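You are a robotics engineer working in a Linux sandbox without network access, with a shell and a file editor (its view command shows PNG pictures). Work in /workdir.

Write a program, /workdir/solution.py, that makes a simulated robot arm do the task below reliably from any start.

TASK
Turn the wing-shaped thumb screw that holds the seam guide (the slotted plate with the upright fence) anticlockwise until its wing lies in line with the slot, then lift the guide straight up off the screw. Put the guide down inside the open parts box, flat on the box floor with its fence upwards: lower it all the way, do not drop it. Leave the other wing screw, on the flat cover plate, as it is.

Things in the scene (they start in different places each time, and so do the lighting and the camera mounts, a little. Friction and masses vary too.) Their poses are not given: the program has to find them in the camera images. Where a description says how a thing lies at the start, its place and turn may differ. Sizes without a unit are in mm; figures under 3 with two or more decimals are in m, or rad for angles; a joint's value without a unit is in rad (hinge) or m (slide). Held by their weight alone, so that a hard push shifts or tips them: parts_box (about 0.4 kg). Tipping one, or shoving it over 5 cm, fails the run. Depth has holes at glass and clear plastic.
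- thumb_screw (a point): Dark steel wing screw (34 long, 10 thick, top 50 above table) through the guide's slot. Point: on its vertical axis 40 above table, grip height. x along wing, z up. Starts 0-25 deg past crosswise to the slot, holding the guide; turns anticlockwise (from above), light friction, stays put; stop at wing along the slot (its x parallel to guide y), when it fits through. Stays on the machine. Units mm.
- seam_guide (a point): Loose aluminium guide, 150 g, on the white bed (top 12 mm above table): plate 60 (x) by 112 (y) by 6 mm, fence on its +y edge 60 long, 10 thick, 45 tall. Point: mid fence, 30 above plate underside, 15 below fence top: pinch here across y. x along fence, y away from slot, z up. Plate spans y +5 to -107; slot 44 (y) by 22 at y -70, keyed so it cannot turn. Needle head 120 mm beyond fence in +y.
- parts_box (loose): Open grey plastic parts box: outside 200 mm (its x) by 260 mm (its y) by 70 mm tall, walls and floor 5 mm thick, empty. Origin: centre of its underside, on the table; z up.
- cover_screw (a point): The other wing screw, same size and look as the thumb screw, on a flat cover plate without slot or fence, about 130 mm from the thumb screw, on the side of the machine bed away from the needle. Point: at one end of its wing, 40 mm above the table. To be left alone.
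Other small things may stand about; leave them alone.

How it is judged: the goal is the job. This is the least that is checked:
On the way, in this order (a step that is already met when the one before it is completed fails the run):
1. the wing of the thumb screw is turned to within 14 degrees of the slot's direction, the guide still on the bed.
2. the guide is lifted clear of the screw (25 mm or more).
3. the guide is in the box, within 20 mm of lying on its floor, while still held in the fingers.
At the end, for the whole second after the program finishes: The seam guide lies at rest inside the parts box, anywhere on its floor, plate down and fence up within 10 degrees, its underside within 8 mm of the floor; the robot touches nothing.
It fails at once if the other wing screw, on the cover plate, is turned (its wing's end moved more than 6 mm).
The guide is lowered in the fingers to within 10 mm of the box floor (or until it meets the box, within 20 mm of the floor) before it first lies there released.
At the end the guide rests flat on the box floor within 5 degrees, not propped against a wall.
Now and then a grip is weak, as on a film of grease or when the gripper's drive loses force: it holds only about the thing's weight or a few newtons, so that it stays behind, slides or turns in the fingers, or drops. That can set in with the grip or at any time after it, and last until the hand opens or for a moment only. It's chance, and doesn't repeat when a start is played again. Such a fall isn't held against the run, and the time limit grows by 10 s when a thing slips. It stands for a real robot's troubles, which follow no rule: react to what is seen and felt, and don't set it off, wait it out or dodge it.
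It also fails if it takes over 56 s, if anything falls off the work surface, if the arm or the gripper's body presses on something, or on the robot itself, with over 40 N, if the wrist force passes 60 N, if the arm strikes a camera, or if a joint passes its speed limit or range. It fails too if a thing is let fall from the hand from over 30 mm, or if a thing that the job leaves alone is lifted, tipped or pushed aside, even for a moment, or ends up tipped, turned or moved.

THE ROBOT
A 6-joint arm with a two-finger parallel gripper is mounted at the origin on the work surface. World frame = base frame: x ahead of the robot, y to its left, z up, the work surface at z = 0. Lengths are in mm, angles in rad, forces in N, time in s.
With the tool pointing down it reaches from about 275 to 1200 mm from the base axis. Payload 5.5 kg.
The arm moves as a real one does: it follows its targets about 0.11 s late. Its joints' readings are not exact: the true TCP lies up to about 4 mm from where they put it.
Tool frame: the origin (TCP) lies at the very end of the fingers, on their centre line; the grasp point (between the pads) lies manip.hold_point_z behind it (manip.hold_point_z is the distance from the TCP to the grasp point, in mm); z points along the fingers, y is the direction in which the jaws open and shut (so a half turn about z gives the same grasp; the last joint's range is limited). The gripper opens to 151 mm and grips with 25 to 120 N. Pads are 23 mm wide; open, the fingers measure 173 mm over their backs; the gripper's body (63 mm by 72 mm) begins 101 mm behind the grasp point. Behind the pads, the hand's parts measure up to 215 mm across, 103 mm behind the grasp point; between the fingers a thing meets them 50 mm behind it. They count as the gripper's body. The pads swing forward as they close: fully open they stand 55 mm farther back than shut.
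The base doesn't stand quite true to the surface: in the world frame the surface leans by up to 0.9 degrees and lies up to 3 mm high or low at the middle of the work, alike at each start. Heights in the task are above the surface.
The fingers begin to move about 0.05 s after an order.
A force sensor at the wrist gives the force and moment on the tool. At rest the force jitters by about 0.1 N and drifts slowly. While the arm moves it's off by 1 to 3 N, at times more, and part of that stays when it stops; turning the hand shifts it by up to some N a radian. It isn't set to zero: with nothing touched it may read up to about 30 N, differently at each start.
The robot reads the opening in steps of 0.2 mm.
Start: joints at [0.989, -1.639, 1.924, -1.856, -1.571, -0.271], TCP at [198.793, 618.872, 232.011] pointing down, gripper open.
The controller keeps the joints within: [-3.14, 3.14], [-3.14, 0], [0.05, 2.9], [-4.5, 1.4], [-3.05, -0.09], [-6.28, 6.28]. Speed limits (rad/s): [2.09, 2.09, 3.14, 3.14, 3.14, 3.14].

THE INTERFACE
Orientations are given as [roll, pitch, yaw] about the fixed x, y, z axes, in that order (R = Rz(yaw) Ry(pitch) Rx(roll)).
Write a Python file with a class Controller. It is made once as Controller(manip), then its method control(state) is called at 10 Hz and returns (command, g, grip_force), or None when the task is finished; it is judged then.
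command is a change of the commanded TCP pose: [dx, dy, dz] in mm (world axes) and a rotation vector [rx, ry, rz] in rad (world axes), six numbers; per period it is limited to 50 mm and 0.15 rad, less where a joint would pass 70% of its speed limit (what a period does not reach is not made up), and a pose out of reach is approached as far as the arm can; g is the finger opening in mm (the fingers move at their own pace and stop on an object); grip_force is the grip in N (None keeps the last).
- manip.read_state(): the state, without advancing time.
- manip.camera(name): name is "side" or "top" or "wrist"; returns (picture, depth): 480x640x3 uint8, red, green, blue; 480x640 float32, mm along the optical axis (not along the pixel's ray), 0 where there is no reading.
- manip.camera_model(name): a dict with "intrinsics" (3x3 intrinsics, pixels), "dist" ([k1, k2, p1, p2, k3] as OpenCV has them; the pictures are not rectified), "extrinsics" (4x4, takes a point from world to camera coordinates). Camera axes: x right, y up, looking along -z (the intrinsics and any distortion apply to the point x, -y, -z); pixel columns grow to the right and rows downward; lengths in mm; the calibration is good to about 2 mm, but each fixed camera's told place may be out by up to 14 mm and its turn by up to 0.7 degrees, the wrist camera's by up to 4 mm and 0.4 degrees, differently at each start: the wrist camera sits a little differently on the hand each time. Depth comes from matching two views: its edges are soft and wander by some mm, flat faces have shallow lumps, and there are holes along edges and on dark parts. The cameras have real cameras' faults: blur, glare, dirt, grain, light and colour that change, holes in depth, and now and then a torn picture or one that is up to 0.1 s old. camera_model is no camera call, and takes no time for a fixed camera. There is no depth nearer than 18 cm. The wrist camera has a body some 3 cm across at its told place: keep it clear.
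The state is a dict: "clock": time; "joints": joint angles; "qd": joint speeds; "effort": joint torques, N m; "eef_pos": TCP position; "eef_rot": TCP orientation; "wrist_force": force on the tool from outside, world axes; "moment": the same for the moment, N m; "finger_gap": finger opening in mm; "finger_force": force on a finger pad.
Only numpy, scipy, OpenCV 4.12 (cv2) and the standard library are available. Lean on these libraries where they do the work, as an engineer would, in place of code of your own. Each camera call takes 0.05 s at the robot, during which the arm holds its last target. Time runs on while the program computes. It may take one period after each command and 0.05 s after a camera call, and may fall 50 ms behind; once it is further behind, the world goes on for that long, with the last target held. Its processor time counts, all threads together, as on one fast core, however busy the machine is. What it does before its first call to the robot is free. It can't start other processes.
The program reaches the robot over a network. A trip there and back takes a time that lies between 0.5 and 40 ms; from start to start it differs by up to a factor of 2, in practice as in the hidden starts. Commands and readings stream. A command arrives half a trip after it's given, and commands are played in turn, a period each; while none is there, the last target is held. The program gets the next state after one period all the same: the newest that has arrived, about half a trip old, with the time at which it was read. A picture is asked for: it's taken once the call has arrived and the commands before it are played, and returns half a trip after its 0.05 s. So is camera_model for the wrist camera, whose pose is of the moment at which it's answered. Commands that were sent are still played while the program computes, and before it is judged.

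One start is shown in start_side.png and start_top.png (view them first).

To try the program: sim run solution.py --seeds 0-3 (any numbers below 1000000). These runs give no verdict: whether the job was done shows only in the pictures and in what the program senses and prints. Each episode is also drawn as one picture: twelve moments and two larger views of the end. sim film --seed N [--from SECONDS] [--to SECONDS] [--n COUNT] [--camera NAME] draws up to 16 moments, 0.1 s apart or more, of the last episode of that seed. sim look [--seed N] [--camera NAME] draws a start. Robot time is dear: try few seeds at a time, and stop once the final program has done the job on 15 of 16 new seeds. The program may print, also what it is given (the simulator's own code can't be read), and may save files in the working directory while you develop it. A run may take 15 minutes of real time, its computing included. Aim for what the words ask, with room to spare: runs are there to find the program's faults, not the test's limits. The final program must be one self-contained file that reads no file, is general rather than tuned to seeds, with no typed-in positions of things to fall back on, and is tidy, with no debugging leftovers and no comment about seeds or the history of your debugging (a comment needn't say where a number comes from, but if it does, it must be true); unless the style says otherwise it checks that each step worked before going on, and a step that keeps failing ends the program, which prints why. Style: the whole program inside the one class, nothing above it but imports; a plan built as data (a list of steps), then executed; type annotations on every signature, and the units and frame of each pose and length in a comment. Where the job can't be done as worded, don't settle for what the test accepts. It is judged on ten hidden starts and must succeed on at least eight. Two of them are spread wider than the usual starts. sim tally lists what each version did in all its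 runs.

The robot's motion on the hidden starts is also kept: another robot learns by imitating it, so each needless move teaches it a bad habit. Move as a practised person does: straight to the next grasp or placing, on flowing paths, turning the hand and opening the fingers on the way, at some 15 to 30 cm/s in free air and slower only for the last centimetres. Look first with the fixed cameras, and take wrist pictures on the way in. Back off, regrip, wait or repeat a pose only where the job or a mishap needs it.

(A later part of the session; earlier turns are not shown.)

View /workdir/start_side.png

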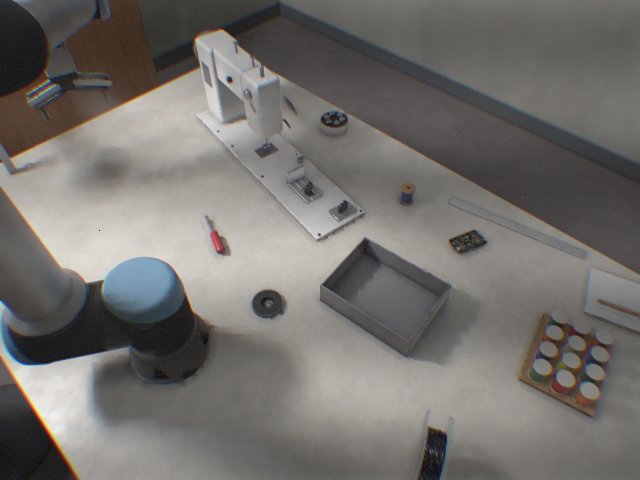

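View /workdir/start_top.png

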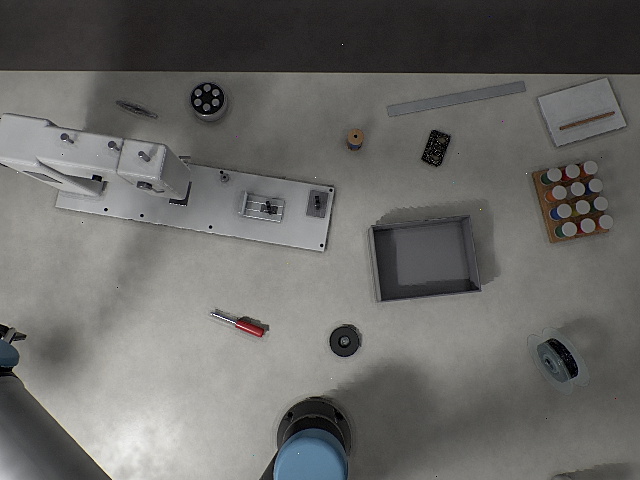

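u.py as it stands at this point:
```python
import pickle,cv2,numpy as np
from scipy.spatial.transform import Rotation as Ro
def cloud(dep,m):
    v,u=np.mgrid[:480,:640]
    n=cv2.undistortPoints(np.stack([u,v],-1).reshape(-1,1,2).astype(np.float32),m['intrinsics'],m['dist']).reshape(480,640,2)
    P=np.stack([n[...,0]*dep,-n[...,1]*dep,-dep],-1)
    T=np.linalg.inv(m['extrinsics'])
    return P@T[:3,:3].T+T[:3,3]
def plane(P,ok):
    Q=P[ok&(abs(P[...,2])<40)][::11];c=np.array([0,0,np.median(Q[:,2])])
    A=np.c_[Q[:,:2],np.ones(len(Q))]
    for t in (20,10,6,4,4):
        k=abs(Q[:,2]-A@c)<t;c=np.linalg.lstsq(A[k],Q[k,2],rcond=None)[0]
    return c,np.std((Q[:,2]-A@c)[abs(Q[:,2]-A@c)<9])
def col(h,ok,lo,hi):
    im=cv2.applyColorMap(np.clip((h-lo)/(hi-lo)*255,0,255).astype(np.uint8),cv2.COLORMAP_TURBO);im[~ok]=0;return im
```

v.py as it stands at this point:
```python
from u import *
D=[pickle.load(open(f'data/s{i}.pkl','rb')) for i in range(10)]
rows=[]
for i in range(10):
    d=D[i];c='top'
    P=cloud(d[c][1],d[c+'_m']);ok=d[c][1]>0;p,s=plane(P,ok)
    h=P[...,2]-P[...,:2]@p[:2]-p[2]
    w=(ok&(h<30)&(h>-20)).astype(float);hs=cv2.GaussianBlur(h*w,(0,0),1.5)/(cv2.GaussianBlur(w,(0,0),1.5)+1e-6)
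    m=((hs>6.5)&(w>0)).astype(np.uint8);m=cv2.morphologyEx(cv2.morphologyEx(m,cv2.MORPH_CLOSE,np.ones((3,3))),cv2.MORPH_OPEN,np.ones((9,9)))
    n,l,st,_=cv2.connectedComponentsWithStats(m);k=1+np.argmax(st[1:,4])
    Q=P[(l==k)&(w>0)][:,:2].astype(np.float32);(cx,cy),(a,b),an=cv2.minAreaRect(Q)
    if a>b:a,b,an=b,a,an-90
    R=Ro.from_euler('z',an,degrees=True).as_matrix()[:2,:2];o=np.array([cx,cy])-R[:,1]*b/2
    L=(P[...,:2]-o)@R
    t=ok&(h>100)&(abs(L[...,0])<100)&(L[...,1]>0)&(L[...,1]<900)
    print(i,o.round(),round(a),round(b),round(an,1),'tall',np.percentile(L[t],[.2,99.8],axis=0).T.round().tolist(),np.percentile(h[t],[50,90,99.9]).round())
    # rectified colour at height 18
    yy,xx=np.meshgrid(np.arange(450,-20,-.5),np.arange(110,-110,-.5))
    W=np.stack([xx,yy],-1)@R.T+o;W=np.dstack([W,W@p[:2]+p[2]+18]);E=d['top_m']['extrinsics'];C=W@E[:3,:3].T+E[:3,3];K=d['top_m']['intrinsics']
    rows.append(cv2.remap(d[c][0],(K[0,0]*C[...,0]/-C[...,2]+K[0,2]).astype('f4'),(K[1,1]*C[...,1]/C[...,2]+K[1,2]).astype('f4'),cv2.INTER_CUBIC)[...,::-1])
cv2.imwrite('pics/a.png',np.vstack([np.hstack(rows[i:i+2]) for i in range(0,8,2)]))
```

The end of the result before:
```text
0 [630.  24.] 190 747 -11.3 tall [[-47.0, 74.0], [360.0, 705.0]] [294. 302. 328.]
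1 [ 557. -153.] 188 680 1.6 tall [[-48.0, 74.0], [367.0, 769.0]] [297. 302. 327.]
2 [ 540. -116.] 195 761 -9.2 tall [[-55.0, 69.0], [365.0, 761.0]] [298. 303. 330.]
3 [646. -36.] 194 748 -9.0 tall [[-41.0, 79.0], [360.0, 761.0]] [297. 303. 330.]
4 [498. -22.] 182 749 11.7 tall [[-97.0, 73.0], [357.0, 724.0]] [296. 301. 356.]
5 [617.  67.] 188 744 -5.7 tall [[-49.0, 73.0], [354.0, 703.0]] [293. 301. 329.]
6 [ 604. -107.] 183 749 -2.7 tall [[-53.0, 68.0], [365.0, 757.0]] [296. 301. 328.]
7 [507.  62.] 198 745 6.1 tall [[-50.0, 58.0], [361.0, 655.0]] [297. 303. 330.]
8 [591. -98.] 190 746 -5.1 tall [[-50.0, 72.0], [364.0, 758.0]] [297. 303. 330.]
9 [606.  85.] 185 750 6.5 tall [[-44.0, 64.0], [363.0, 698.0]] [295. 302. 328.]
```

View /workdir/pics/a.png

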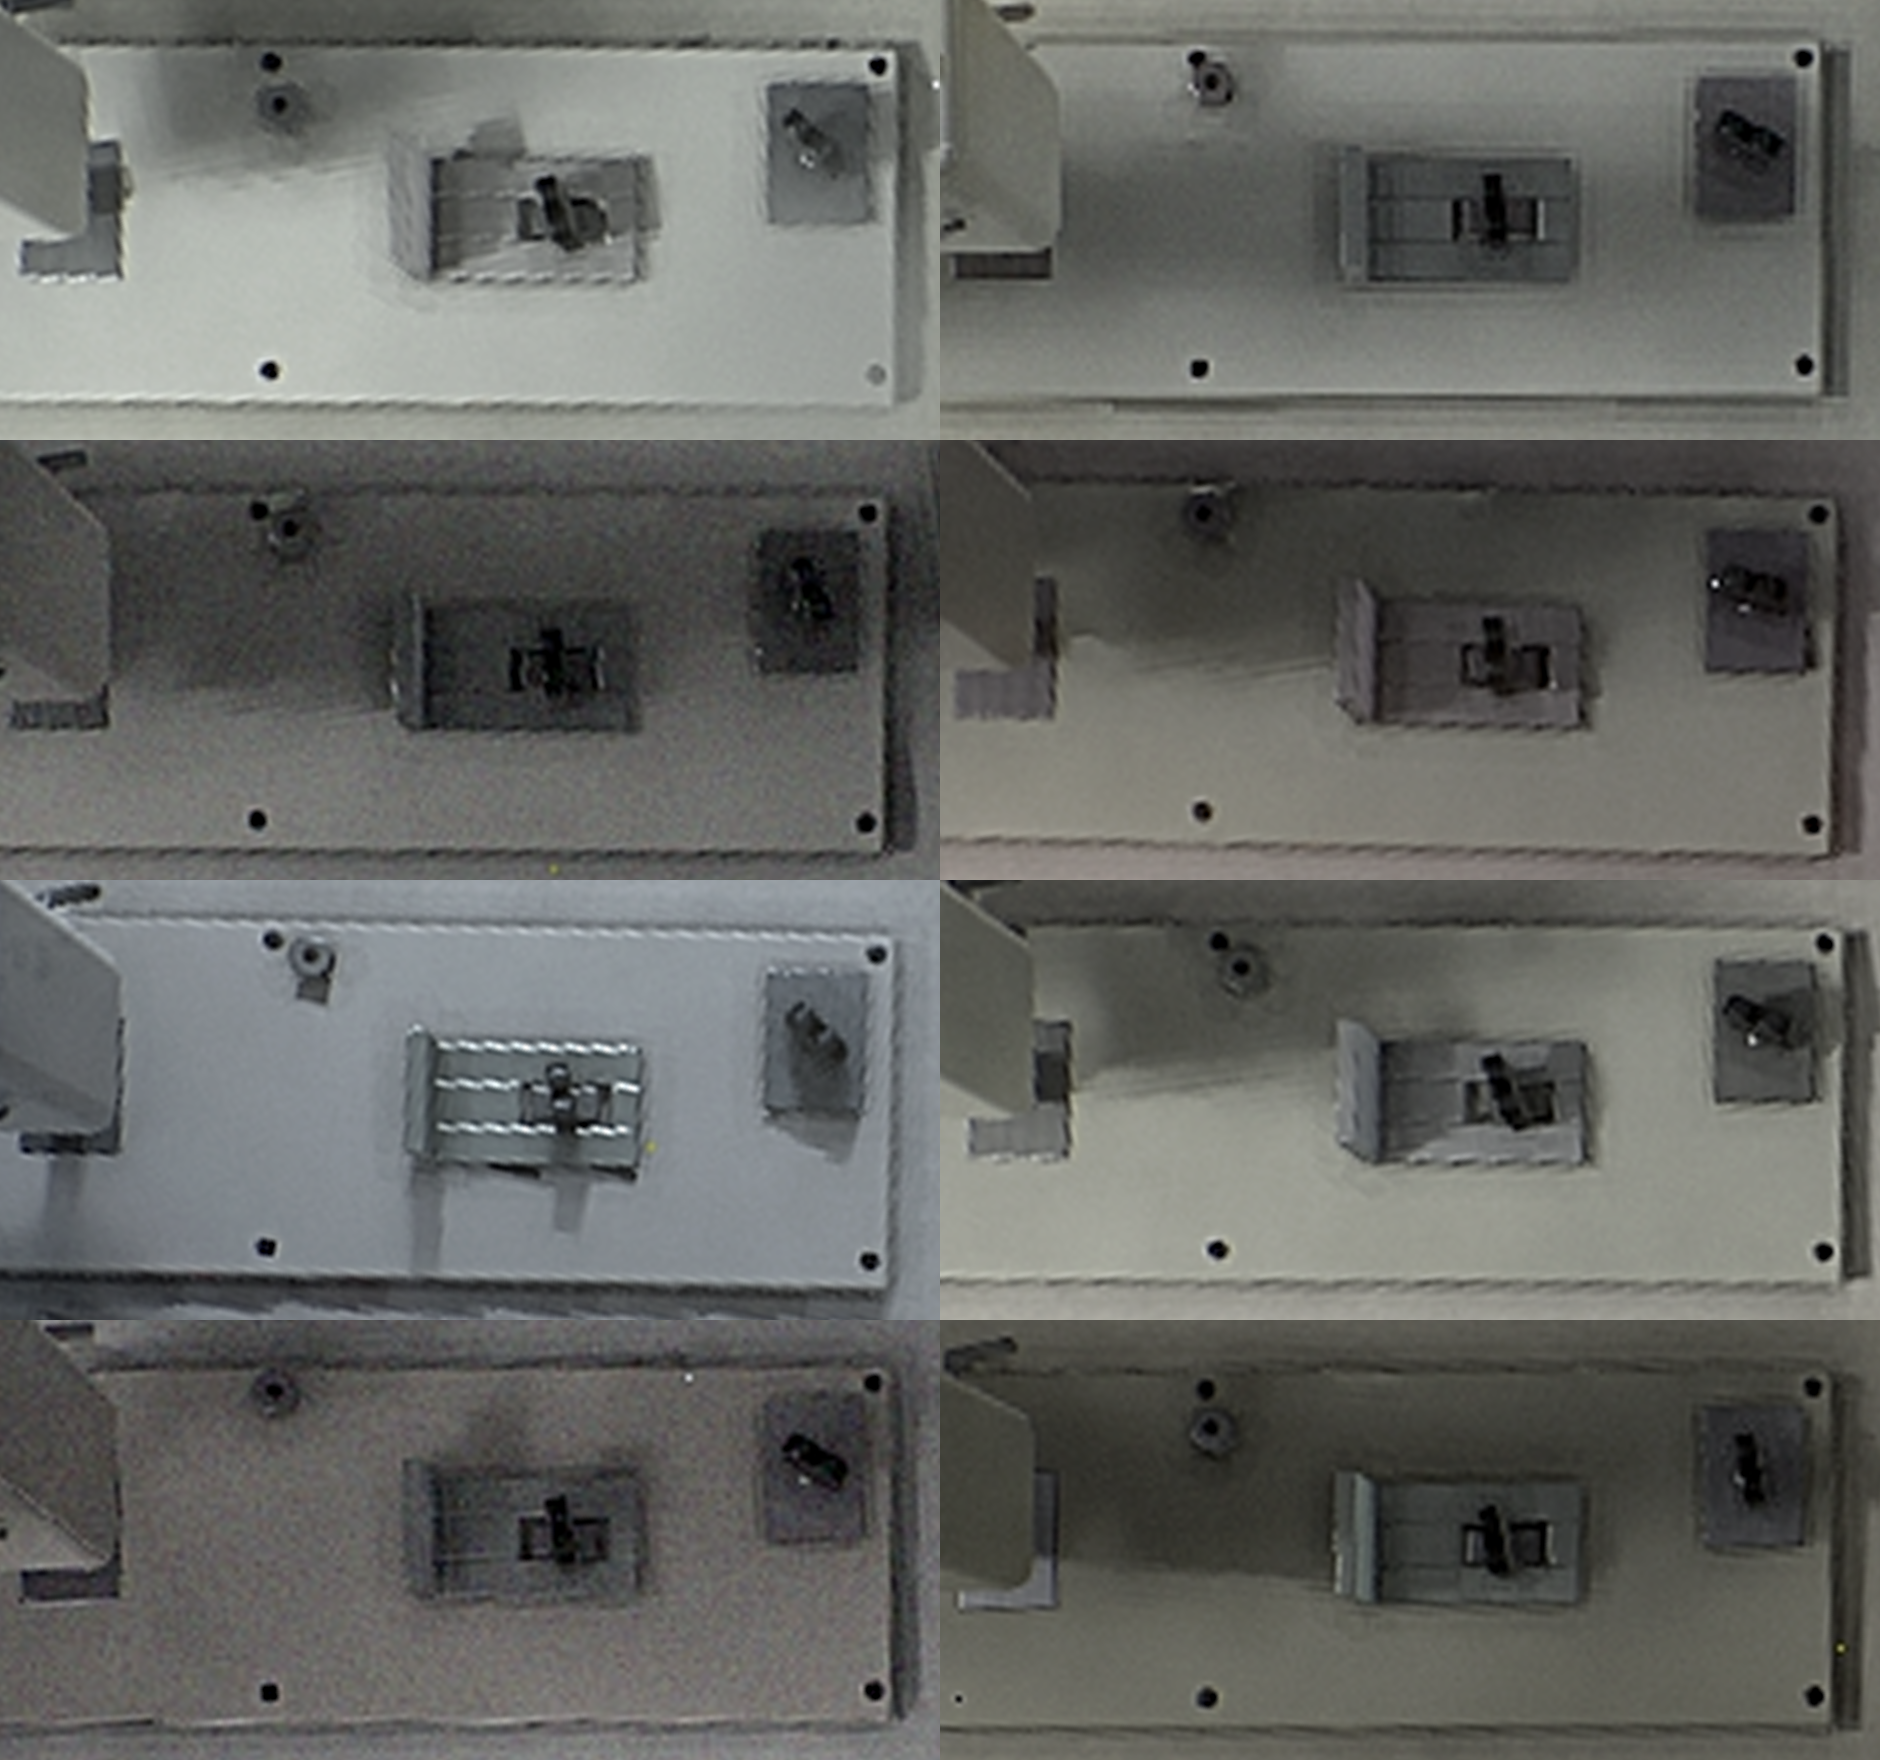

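```bash
cd /workdir; cat > m.py <<'E'
from u import *
import time
MACHINE=[(6.5,70,1,[(-110,110,-190,150,-1),(-90,90,-170,150,1)]),
         (28,70,.5,[(-50,50,-60,110,-1),(-30,30,64,76,1),(-12,12,-7,7,1)]),
         (150,340,.5,[(-80,80,0,180,-1),(-45,45,200,300,1)])]
BOX=[(28,85,1,[(-115,115,-145,145,-1),(-102,102,-132,132,1),(-90,90,-120,120,-1)])]
def match(P,model,centre,span,cell,yaws):
    reach=max(np.hypot(max(abs(r[0]),abs(r[1])),max(abs(r[2]),abs(r[3]))) for l in model for r in l[3])
    k=int(reach/cell)+1;half=k+int(span/cell);n=2*half+1
    ij=np.rint((P[:,:2]-centre)/cell).astype(int)+half;ok=((ij>=0)&(ij<n)).all(1);idx=ij[ok]@[n,1];h=P[ok,2]
    cnt=np.maximum(np.bincount(idx,minlength=n*n),1)
    maps=[(np.bincount(idx,np.where((h>lo)&(h<hi),1.,-1.),n*n)/cnt).reshape(n,n).astype('f4') for lo,hi,_,_ in model]
    gx,gy=(np.mgrid[-k:k+1,-k:k+1]*cell).astype('f4');best=(-9,)
    for a in yaws:
        c,s=float(np.cos(a)),float(np.sin(a));x=c*gx+s*gy;y=c*gy-s*gx;S=0
        for M,(_,_,w,rs) in zip(maps,model):
            T=np.zeros_like(x)
            for x0,x1,y0,y1,sg in rs:
                cv=np.clip(np.minimum(np.minimum(x-x0,x1-x),np.minimum(y-y0,y1-y))/cell+.5,0,1);T+=cv*(sg-T)
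            T=np.where(T>0,T/T[T>0].sum(),T/-T[T<0].sum())*w/2
            S=S+cv2.matchTemplate(M,T,cv2.TM_CCORR)
        _,v,_,(j,i)=cv2.minMaxLoc(S)
        if v>best[0]:best=(v,centre+(np.array([i,j])+k-half)*cell,a)
    return best[0]/sum(l[2] for l in model),best[1],best[2]
def coarse(dep,m):
    P=cloud(dep,m);ok=dep>0;p,s=plane(P,ok);P=P[ok];P[:,2]-=P[:,:2]@p[:2]+p[2];P=P[P[:,2]>-30];out=[]
    for mod,rng in((MACHINE,180),(BOX,90)):
        s,c,a=match(P[::2],mod,np.array([600,0.]),700,10,np.radians(np.arange(-rng,rng,6)))
        out.append(match(P,mod,c,24,4,a+np.radians(np.arange(-5,5.1,1))))
    return out,p
if __name__=='__main__':
  for i in range(10):
    d=pickle.load(open(f'data/s{i}.pkl','rb'))
    for c in('top','side'):
        t=time.process_time();o,p=coarse(d[c][1],d[c+'_m']);print(i,c,[(round(s,2),c.tolist(),round(float(np.degrees(a)))) for s,c,a in o],round(time.process_time()-t,2))
E
OMP_NUM_THREADS=1 python3 m.py
```

```text
0 top [(0.81, [664.0, 190.0], -13), (0.69, [616.0, -316.0], 8)] 0.25
0 side [(0.46, [646.0, 196.0], -11), (0.59, [602.0, -304.0], 9)] 0.21
1 top [(0.87, [556.0, 20.0], 1), (0.64, [426.0, -430.0], -2)] 0.23
1 side [(0.6, [564.0, 32.0], 2), (0.64, [436.0, -418.0], -2)] 0.22
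2 top [(0.86, [564.0, 56.0], -11), (0.64, [546.0, -286.0], -1)] 0.23
2 side [(0.52, [564.0, 70.0], -10), (0.61, [550.0, -268.0], -1)] 0.21
3 top [(0.81, [674.0, 130.0], -11), (0.63, [510.0, -246.0], -1)] 0.23
3 side [(0.52, [666.0, 136.0], -11), (0.58, [512.0, -238.0], -1)] 0.21
4 top [(0.81, [464.0, 140.0], 9), (0.71, [440.0, -366.0], -4)] 0.22
4 side [(0.53, [476.0, 120.0], 10), (0.63, [452.0, -384.0], -5)] 0.22
5 top [(0.82, [636.0, 234.0], -6), (0.7, [504.0, -394.0], -5)] 0.23
5 side [(0.43, [630.0, 250.0], -5), (0.61, [502.0, -370.0], -5)] 0.22
6 top [(0.84, [610.0, 60.0], -4), (0.67, [480.0, -396.0], -11)] 0.22
6 side [(0.55, [630.0, 76.0], -4), (0.62, [492.0, -380.0], -11)] 0.22
7 top [(0.83, [486.0, 230.0], 5), (0.69, [530.0, -410.0], -7)] 0.23
7 side [(0.5, [484.0, 220.0], 6), (0.66, [530.0, -410.0], -7)] 0.22
8 top [(0.81, [604.0, 74.0], -7), (0.69, [556.0, -372.0], -2)] 0.23
8 side [(0.42, [600.0, 84.0], -5), (0.6, [556.0, -360.0], -1)] 0.22
9 top [(0.74, [590.0, 256.0], 6), (0.63, [484.0, -286.0], -11)] 0.22
9 side [(0.47, [556.0, 266.0], 6), (0.65, [462.0, -264.0], -9)] 0.23
```

```bash
cd /workdir; (cat u.py; sed -e '/^from u/d' -e '/__main__/,$d' m.py; cat <<'E'
class Controller:
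    def __init__(s,manip): s.m=manip; s.g=s.run(); s.gap=40
    def control(s,st): s.st=st; return next(s.g,None)
    def go(s,pts,yaw,T):
        pts=np.array([s.p]+pts,float);y0=s.y;n=int(T*10)
        for i in range(1,n+1):
            t=i/n;t=t*t*(3-2*t);q=pts
            while len(q)>1:q=q[:-1]*(1-t)+q[1:]*t
            y=y0+(yaw-y0)*t;c=np.r_[q[0]-s.p,0,0,y-s.y];s.p=q[0];s.y=y
            yield c,s.gap,25
            if i<16 and T>2:print(s.st['clock'].__round__(2),s.st['finger_gap'],(s.p-s.st['eef_pos']).round(1))
    def snap(s):
        for i in range(5): yield np.zeros(6),s.gap,25
        s.out.append((s.m.camera('wrist'),s.m.camera_model('wrist'),s.st));print(s.p-s.st['eef_pos'],s.st['joints'].round(2),s.st['wrist_force'].round(1),s.st['finger_gap'])
    def run(s):
        s.p=s.st['eef_pos'].copy();s.y=s.st['eef_rot'][2];s.out=[]
        ((_,c,a),b),pl=coarse(s.m.camera('top')[1],s.m.camera_model('top'))
        ex=np.array([np.cos(a),np.sin(a)])
        yield from s.go([[*(c-260*ex),230],[*c,130]],a,3.5)
        yield from s.snap()
        yield from s.go([[*c,85]],a+.2,.6)
        yield from s.snap()
        yield from s.go([[*c,75]],a+1.57,1.3)
        yield from s.snap()
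        pickle.dump((c,a,s.out),open('data/w_%d.pkl'%time.time_ns(),'wb'))
E
) > ex.py; sim run ex.py --seeds 0,2,4 || sim run ex.py --seeds 2-4; ls data pics
cat > v.py <<'E'
from u import *
import glob
R=[];Z=[]
for f in sorted(glob.glob('data/w_*')):
    c,a,o=pickle.load(open(f,'rb'));r=[];z=[]
    for (im,dep),m,st in o:
        P=cloud(dep,m);r.append(im[...,::-1]);z.append(col(P[...,2],dep>0,-5,90))
    R.append(np.hstack(r));Z.append(np.hstack(z))
cv2.imwrite('pics/a.png',np.vstack(R));cv2.imwrite('pics/b.png',np.vstack(Z))
E
python3 v.py
```

View /workdir/pics/a.png

View /workdir/pics/b.png

```text
seed 0: ran (8.81 s, 0.21 s of it while the program computed)
  peaks (forces smoothed over 0.04 s; joint_speed as a share of its limit): {'wrist_N': 0.86, 'joint_speed': 0.47}
  printed:
    0.38 148.65800000000002 [ 0.9 -1.7 -0.1]
    0.47 137.66400000000002 [ 3.1 -5.5 -0.1]
    0.57 122.846 [ 5.5 -9.6 -0.1]
    0.68 104.921 [  7.9 -13.5  -0.2]
    0.78 84.845 [ 10.1 -17.   -0.3]
    0.88 68.593 [ 12.2 -20.   -0.4]
    0.97 52.58 [ 14.  -22.7  -0.8]
    1.07 40.152 [ 15.8 -24.9  -1. ]
    1.18 39.913000000000004 [ 17.4 -26.7  -1.4]
    1.27 39.913000000000004 [ 18.9 -28.   -1.8]
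    1.38 39.913000000000004 [ 20.3 -28.8  -2.2]
    1.48 39.913000000000004 [ 21.5 -29.3  -2.7]
    1.57 39.913000000000004 [ 22.7 -29.4  -3.1]
    1.68 39.913000000000004 [ 23.7 -29.2  -3.7]
    1.77 39.913000000000004 [ 24.5 -28.6  -4.1]
    [ 0.00060819 -0.05541799 -0.00023776] [ 0.02 -1.5   1.98 -2.05 -1.57  0.25] [ 4.7  1.1 -7.1] 39.913000000000004
    [ 0.00737905 -0.01442107 -0.01549584] [ 0.02 -1.46  2.03 -2.14 -1.57  0.05] [ 4.8  1.5 -7.1] 39.913000000000004
    [-0.00831151 -0.04000938 -0.0018433 ] [ 0.02 -1.45  2.04 -2.16 -1.57 -1.3 ] [ 2.   4.5 -7.2] 39.913000000000004
seed 2: ran (8.84 s, 0.2 s of it while the program computed)
  peaks (forces smoothed over 0.04 s; joint_speed as a share of its limit): {'wrist_N': 0.89, 'joint_speed': 0.47}
  printed:
    0.37 149.614 [ 0.5 -2.3 -0. ]
    0.47 138.859 [ 1.7 -7.8 -0. ]
    0.57 124.28 [  3.  -13.9  -0.1]
    0.67 106.59400000000001 [  4.4 -19.6  -0.1]
    0.77 86.27900000000001 [  5.7 -24.8  -0.4]
    0.87 69.788 [  7.  -29.3  -0.6]
    0.97 53.775000000000006 [  8.2 -33.   -0.8]
    1.07 40.391000000000005 [  9.5 -36.2  -1.2]
    1.17 39.913000000000004 [ 10.8 -38.6  -1.6]
    1.27 39.913000000000004 [ 12.1 -40.4  -2. ]
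    1.37 39.913000000000004 [ 13.3 -41.5  -2.5]
    1.47 39.913000000000004 [ 14.5 -42.   -3. ]
    1.57 39.913000000000004 [ 15.8 -42.   -3.5]
    1.67 39.913000000000004 [ 17.  -41.4  -4. ]
    1.77 39.913000000000004 [ 18.2 -40.4  -4.5]
    [-0.03617742  0.00081602 -0.02200265] [-0.21 -1.72  2.19 -2.04 -1.57 -0.02] [-1.1 -2.  -6.1] 39.913000000000004
    [-0.01334216 -0.01374304  0.01187589] [-0.21 -1.67  2.24 -2.14 -1.57 -0.22] [-1. -2. -6.] 39.913000000000004
    [-0.0310275  -0.00730939 -0.0363752 ] [-0.21 -1.66  2.25 -2.16 -1.57 -1.58] [-0.5 -1.4 -5.9] 39.913000000000004
seed 4: ran (8.84 s, 0.21 s of it while the program computed)
  peaks (forces smoothed over 0.04 s; joint_speed as a share of its limit): {'wrist_N': 0.84, 'joint_speed': 0.47}
  printed:
    0.38 149.614 [ 1.  -2.  -0.1]
    0.47 138.859 [ 3.4 -6.7 -0. ]
    0.57 124.28 [  6.  -12.   -0.1]
    0.68 106.59400000000001 [  8.6 -16.8  -0.2]
    0.78 86.27900000000001 [ 11.  -21.2  -0.3]
    0.88 69.788 [ 13.2 -25.1  -0.5]
    0.97 53.775000000000006 [ 15.3 -28.4  -0.8]
    1.07 40.391000000000005 [ 17.2 -31.1  -1.2]
    1.18 39.913000000000004 [ 19.  -33.2  -1.5]
    1.27 39.913000000000004 [ 20.6 -34.8  -1.9]
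    1.38 39.913000000000004 [ 22.2 -35.9  -2.3]
    1.48 39.913000000000004 [ 23.5 -36.4  -2.8]
    1.57 39.913000000000004 [ 24.7 -36.4  -3.3]
    1.68 39.913000000000004 [ 25.7 -36.   -3.9]
    1.77 39.913000000000004 [ 26.6 -35.2  -4.4]
    [-0.0312545  -0.01379035 -0.04796833] [-0.07 -1.51  1.99 -2.05 -1.57  0.13] [-4.8  1.8 -1.5] 39.913000000000004
    [-0.00316563 -0.04172102 -0.00829973] [-0.07 -1.47  2.04 -2.14 -1.57 -0.07] [-4.8  1.5 -1.2] 39.913000000000004
    [-0.01178566 -0.01585102 -0.00591537] [-0.07 -1.46  2.04 -2.16 -1.57 -1.43] [-4.8 -0.6 -1.4] 39.913000000000004
seed 0 drawn, picture: /workdir/pics/film_13_0.png
seed 2 drawn, picture: /workdir/pics/film_13_2.png
seed 4 drawn, picture: /workdir/pics/film_13_4.png
3 run
data:
s0.pkl
s1.pkl
s2.pkl
s3.pkl
s4.pkl
s5.pkl
s6.pkl
s7.pkl
s8.pkl
s9.pkl
w_1799215317022109596.pkl
w_1799215317028097520.pkl
w_1799215317164881438.pkl

pics:
a.png
film_13_0.png
film_13_2.png
film_13_4.png
side.png
top.png
w.png
```

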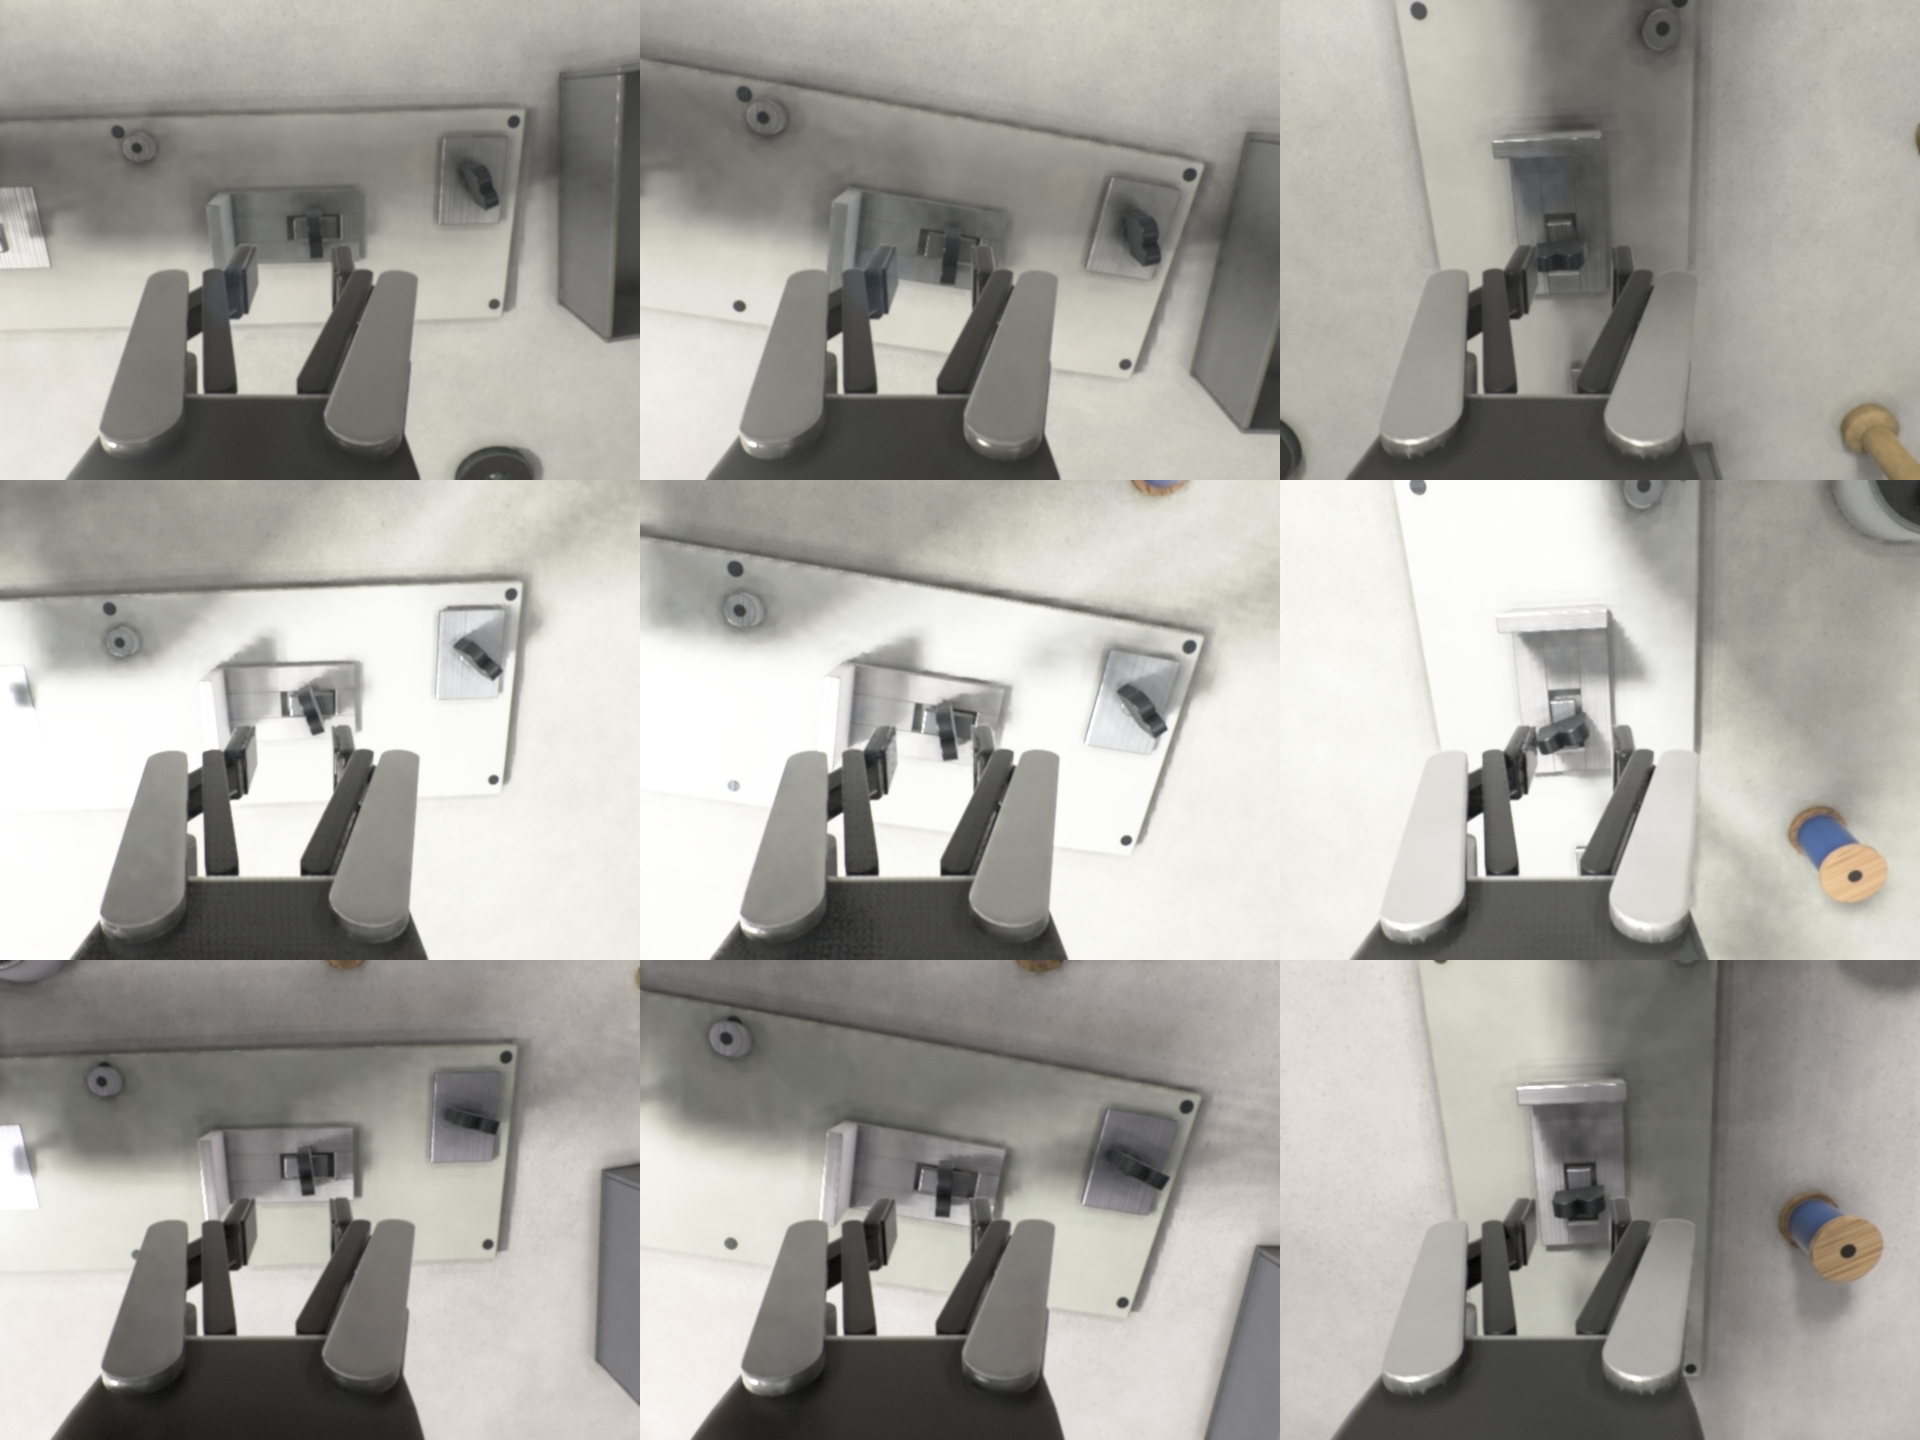

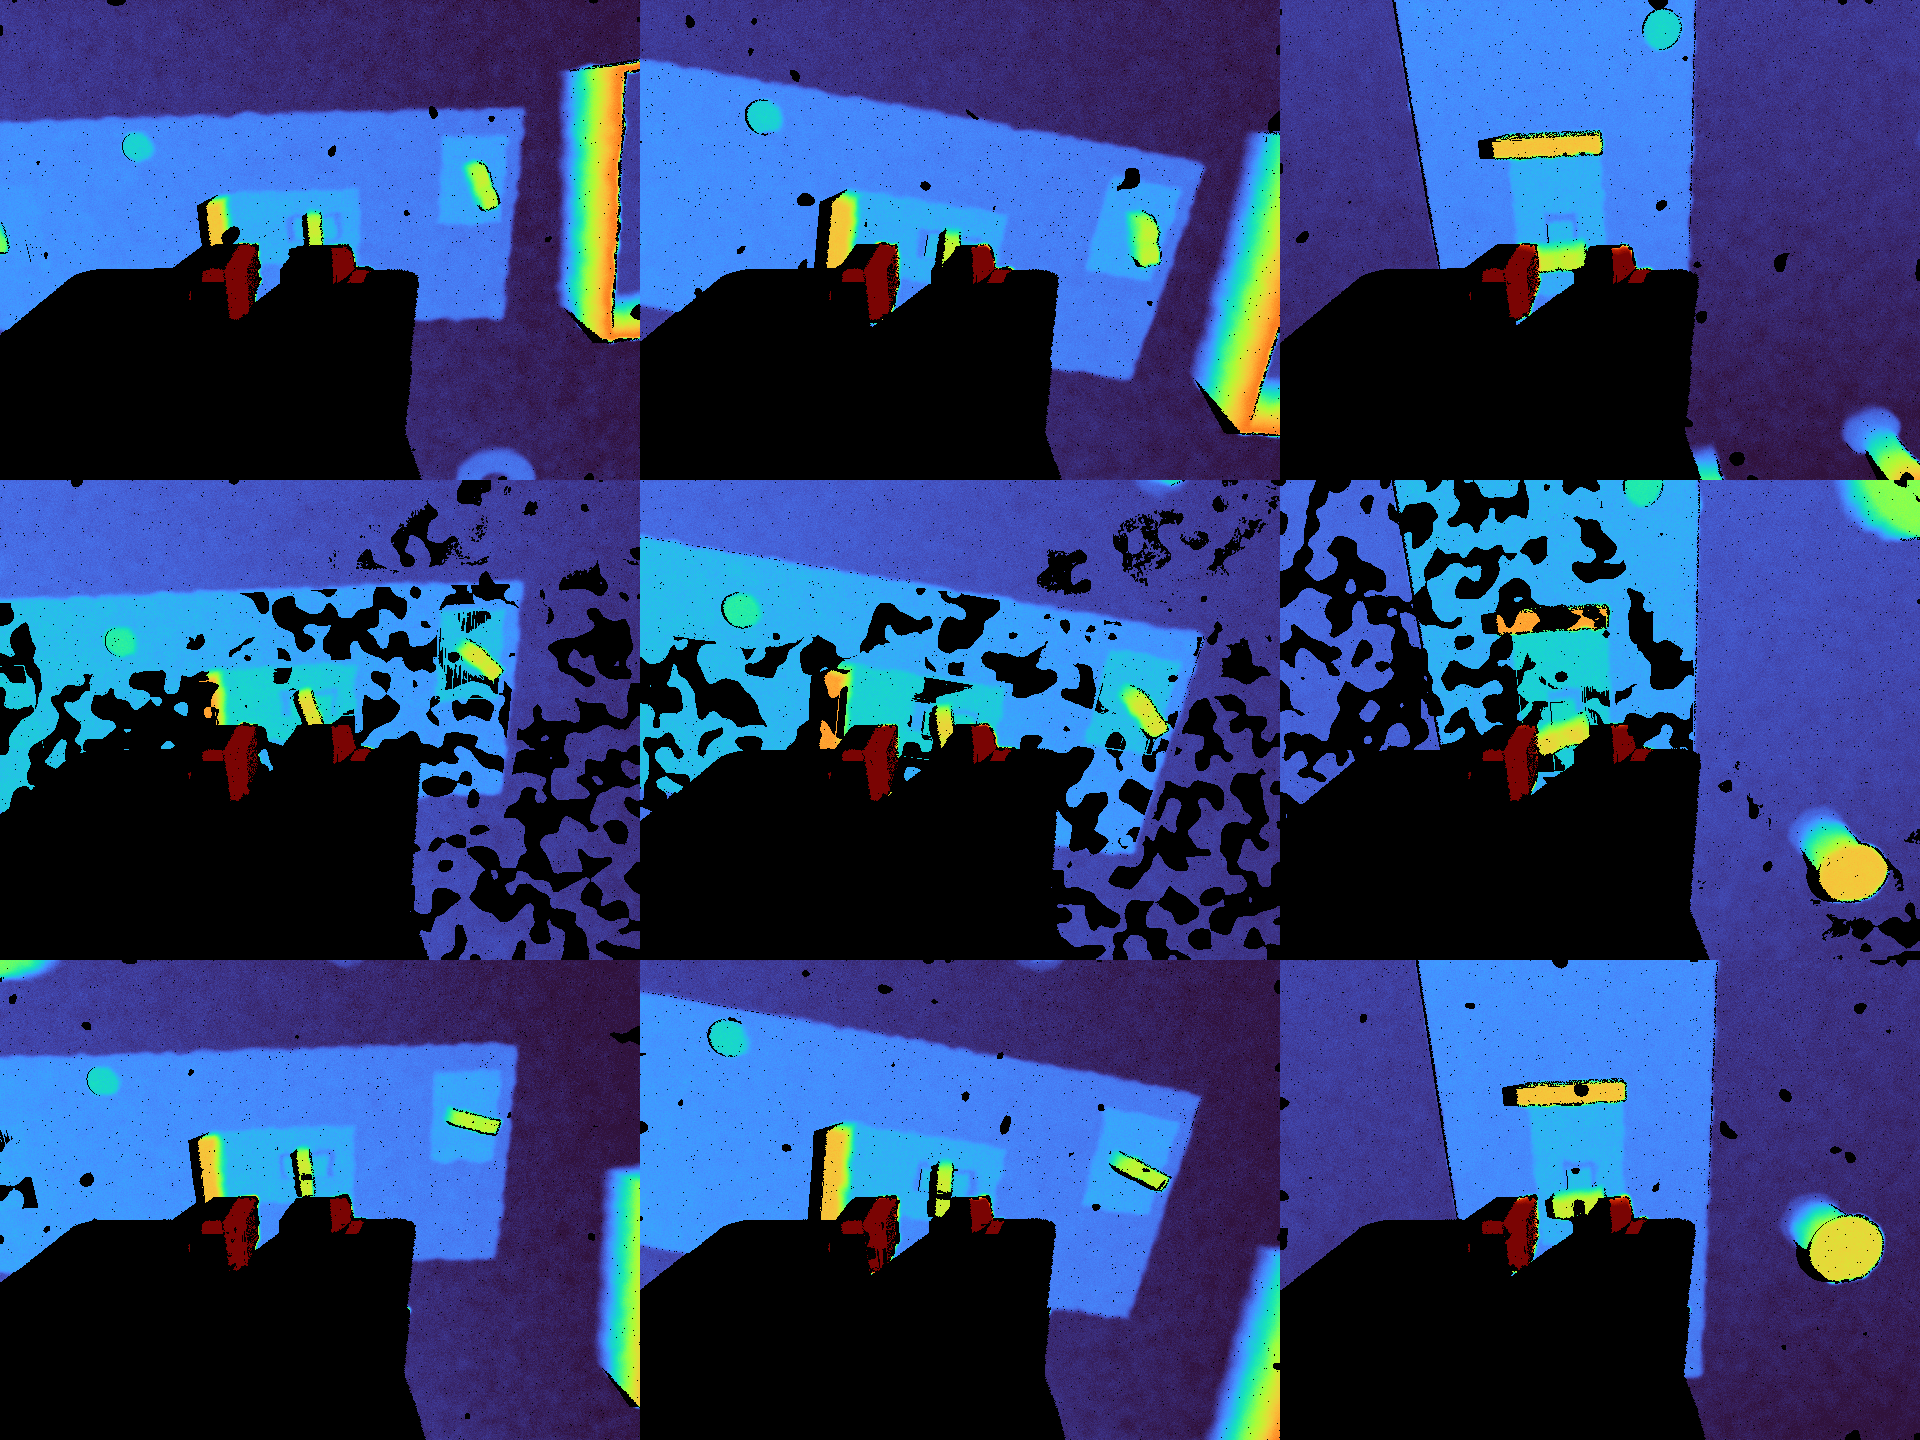

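```bash
cd /workdir; cat > v.py <<'E'
from u import *
import glob
np.set_printoptions(suppress=True,precision=1)
R=[]
for f in sorted(glob.glob('data/w_*')):
    c,a,o=pickle.load(open(f,'rb'));r=[]
    for (im,dep),m,st in o:
        P=cloud(dep,m)[dep>0];T=(P-st['eef_pos'])@Ro.from_euler('xyz',st['eef_rot']).as_matrix()
        s=''
        for sg in(-1,1):
            Q=T[(abs(T[:,0])<25)&(T[:,1]*sg>10)&(T[:,1]*sg<45)&(T[:,2]<8)&(T[:,2]>-25)]
            s+=f' n{len(Q)} x{np.percentile(Q[:,0],[50,80,95])} y{np.percentile(Q[:,1],[3,50,97])} z{np.percentile(Q[:,2],[90,97])}'
        print(s)
        L=(P[:,:2]-c)@Ro.from_euler('z',a).as_matrix()[:2,:2];b=(abs(L[:,0])<80)&(abs(L[:,0])>40)&(abs(L[:,1])<80)&(P[:,2]<25);zb=np.median(P[b,2])
        k=(np.hypot(*L.T)<35)&(P[:,2]>zb+28)&(P[:,2]<zb+45);f=(abs(L[:,1]-70)<25)&(abs(L[:,0])<50)&(P[:,2]>zb+40)&(P[:,2]<zb+50)
        print('    bed',zb.round(1),'wing',np.r_[tuple(cv2.minAreaRect(L[k].astype('f4')))],np.percentile(P[k,2]-zb,[50,90]),'fence',np.r_[tuple(cv2.minAreaRect(L[f].astype('f4')))],np.median(P[f,2]-zb).round(1))
        r.append(cv2.resize(im[160:310,190:390,::-1],None,fx=3.2,fy=3.2,interpolation=cv2.INTER_CUBIC))
    R.append(np.hstack(r))
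cv2.imwrite('pics/a.png',np.vstack(R))
R=[]
for i in range(10):
    d=pickle.load(open(f'data/s{i}.pkl','rb'));im=d['wrist'][0];g=im.mean(2);s=[]
    for u0,u1,sg in((70,130,1),(450,510,-1)):
        G=g[265:325,u0:u1];v,u=np.nonzero(G<(G.max()+np.percentile(G,5))/2);s+=[v.min()+265,(u[v<v.min()+6]*sg).max()*sg+u0]
    print(i,np.array(s))
E
python3 v.py
```

View /workdir/pics/a.png

```text
 n340 x[ 8.4  9.7 10.2] y[-29.  -23.4 -20.1] z[-4.4  1.8] n234 x[8.5 9.1 9.5] y[20.6 24.9 31.3] z[-3.3  1.5]
    bed 10.1 wing [ -9.3 -10.2  22.   10.3   3.9] [36.5 38.5] fence [-1.4 61.6 29.6 10.3  2.1] 45.8
 n383 x[ 8.8 10.  10.5] y[-28.6 -23.1 -20.1] z[-3.9  3. ] n292 x[8.6 9.3 9.6] y[20.8 25.5 32.7] z[-4.2  4.2]
    bed 10.3 wing [-9.6 -2.4 18.6 65.1 17.4] [36.3 38.5] fence [-7.5 60.2 43.5 12.1  2. ] 45.9
 n428 x[ 8.9 10.  10.5] y[-28.7 -22.4 -19.9] z[-4.3  2.4] n269 x[8.4 8.9 9.2] y[20.8 25.9 35.3] z[-4.2  2.5]
    bed 11.1 wing [ 2.3 -6.8 61.3 20.2 13.7] [35.5 37.9] fence [-14.8  59.4  59.4  11.3   1.2] 45.3
 n293 x[10.7 11.3 11.7] y[-29.  -22.3 -19.1] z[-10.   -1.7] n239 x[10.5 11.1 11.4] y[20.6 25.1 33.8] z[-10.2  -6. ]
    bed 15.7 wing [-7.7 -6.7 27.3 10.6 20.8] [36.  37.9] fence [ 1.4 63.9 32.6  9.5  2.9] 45.3
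 n272 x[10.4 11.2 11.5] y[-28.7 -21.9 -19.7] z[-4.6 -0. ] n239 x[10.1 10.7 11. ] y[20.6 25.3 31.7] z[-4.6  0.8]
    bed 15.4 wing [-6.7 -1.  22.1 65.7 22. ] [36.8 38.6] fence [-4.5 64.1 47.  10.7  2.9] 46.5
 n290 x[10.7 11.2 11.5] y[-28.5 -22.2 -19. ] z[-10.   -5.4] n176 x[10.9 11.4 11.8] y[20.5 24.2 35.1] z[-9.  -0.8]
    bed 16.2 wing [-8.4 -9.7 32.2 17.   8. ] [35.3 37.5] fence [-10.8  63.4  59.4  11.2   2.8] 45.4
 n334 x[13.  13.8 14.1] y[-29.4 -23.2 -20.6] z[-3.9  4.2] n251 x[13.  13.3 13.6] y[19.8 24.5 29.7] z[-2.3  6.3]
    bed 11.0 wing [ 3.2 13.  41.  33.8 89.8] [36.7 38.2] fence [ 8.3 65.6 45.3 11.1  0.1] 45.7
 n379 x[12.8 13.7 14.1] y[-29.3 -22.7 -20.4] z[-3.8  1.2] n266 x[12.8 13.5 13.8] y[19.7 24.8 31.9] z[-1.3  4.2]
    bed 10.9 wing [ 0.3  2.6 28.2 59.6 36.2] [36.9 38.3] fence [ 3.5 65.3 56.5 11.4  1.8] 45.8
 n388 x[13.3 13.8 14.2] y[-29.4 -22.6 -20.2] z[-4.4  4. ] n260 x[13.2 13.6 13.9] y[19.7 24.7 30. ] z[-4.1  0.2]
    bed 11.4 wing [ 0.9 -1.1 62.6 29.7 12.9] [35.9 37.6] fence [-1.4 66.  59.4 11.   2.4] 45.2
0 [286 106 284 467]
1 [280 103 280 465]
2 [284 109 286 464]
3 [276 108 274 462]
4 [283  98 278 450]
5 [281 102 280 462]
6 [282 105 281 469]
7 [281 102 265 492]
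8 [270 108 272 466]
9 [279 108 265 479]
```

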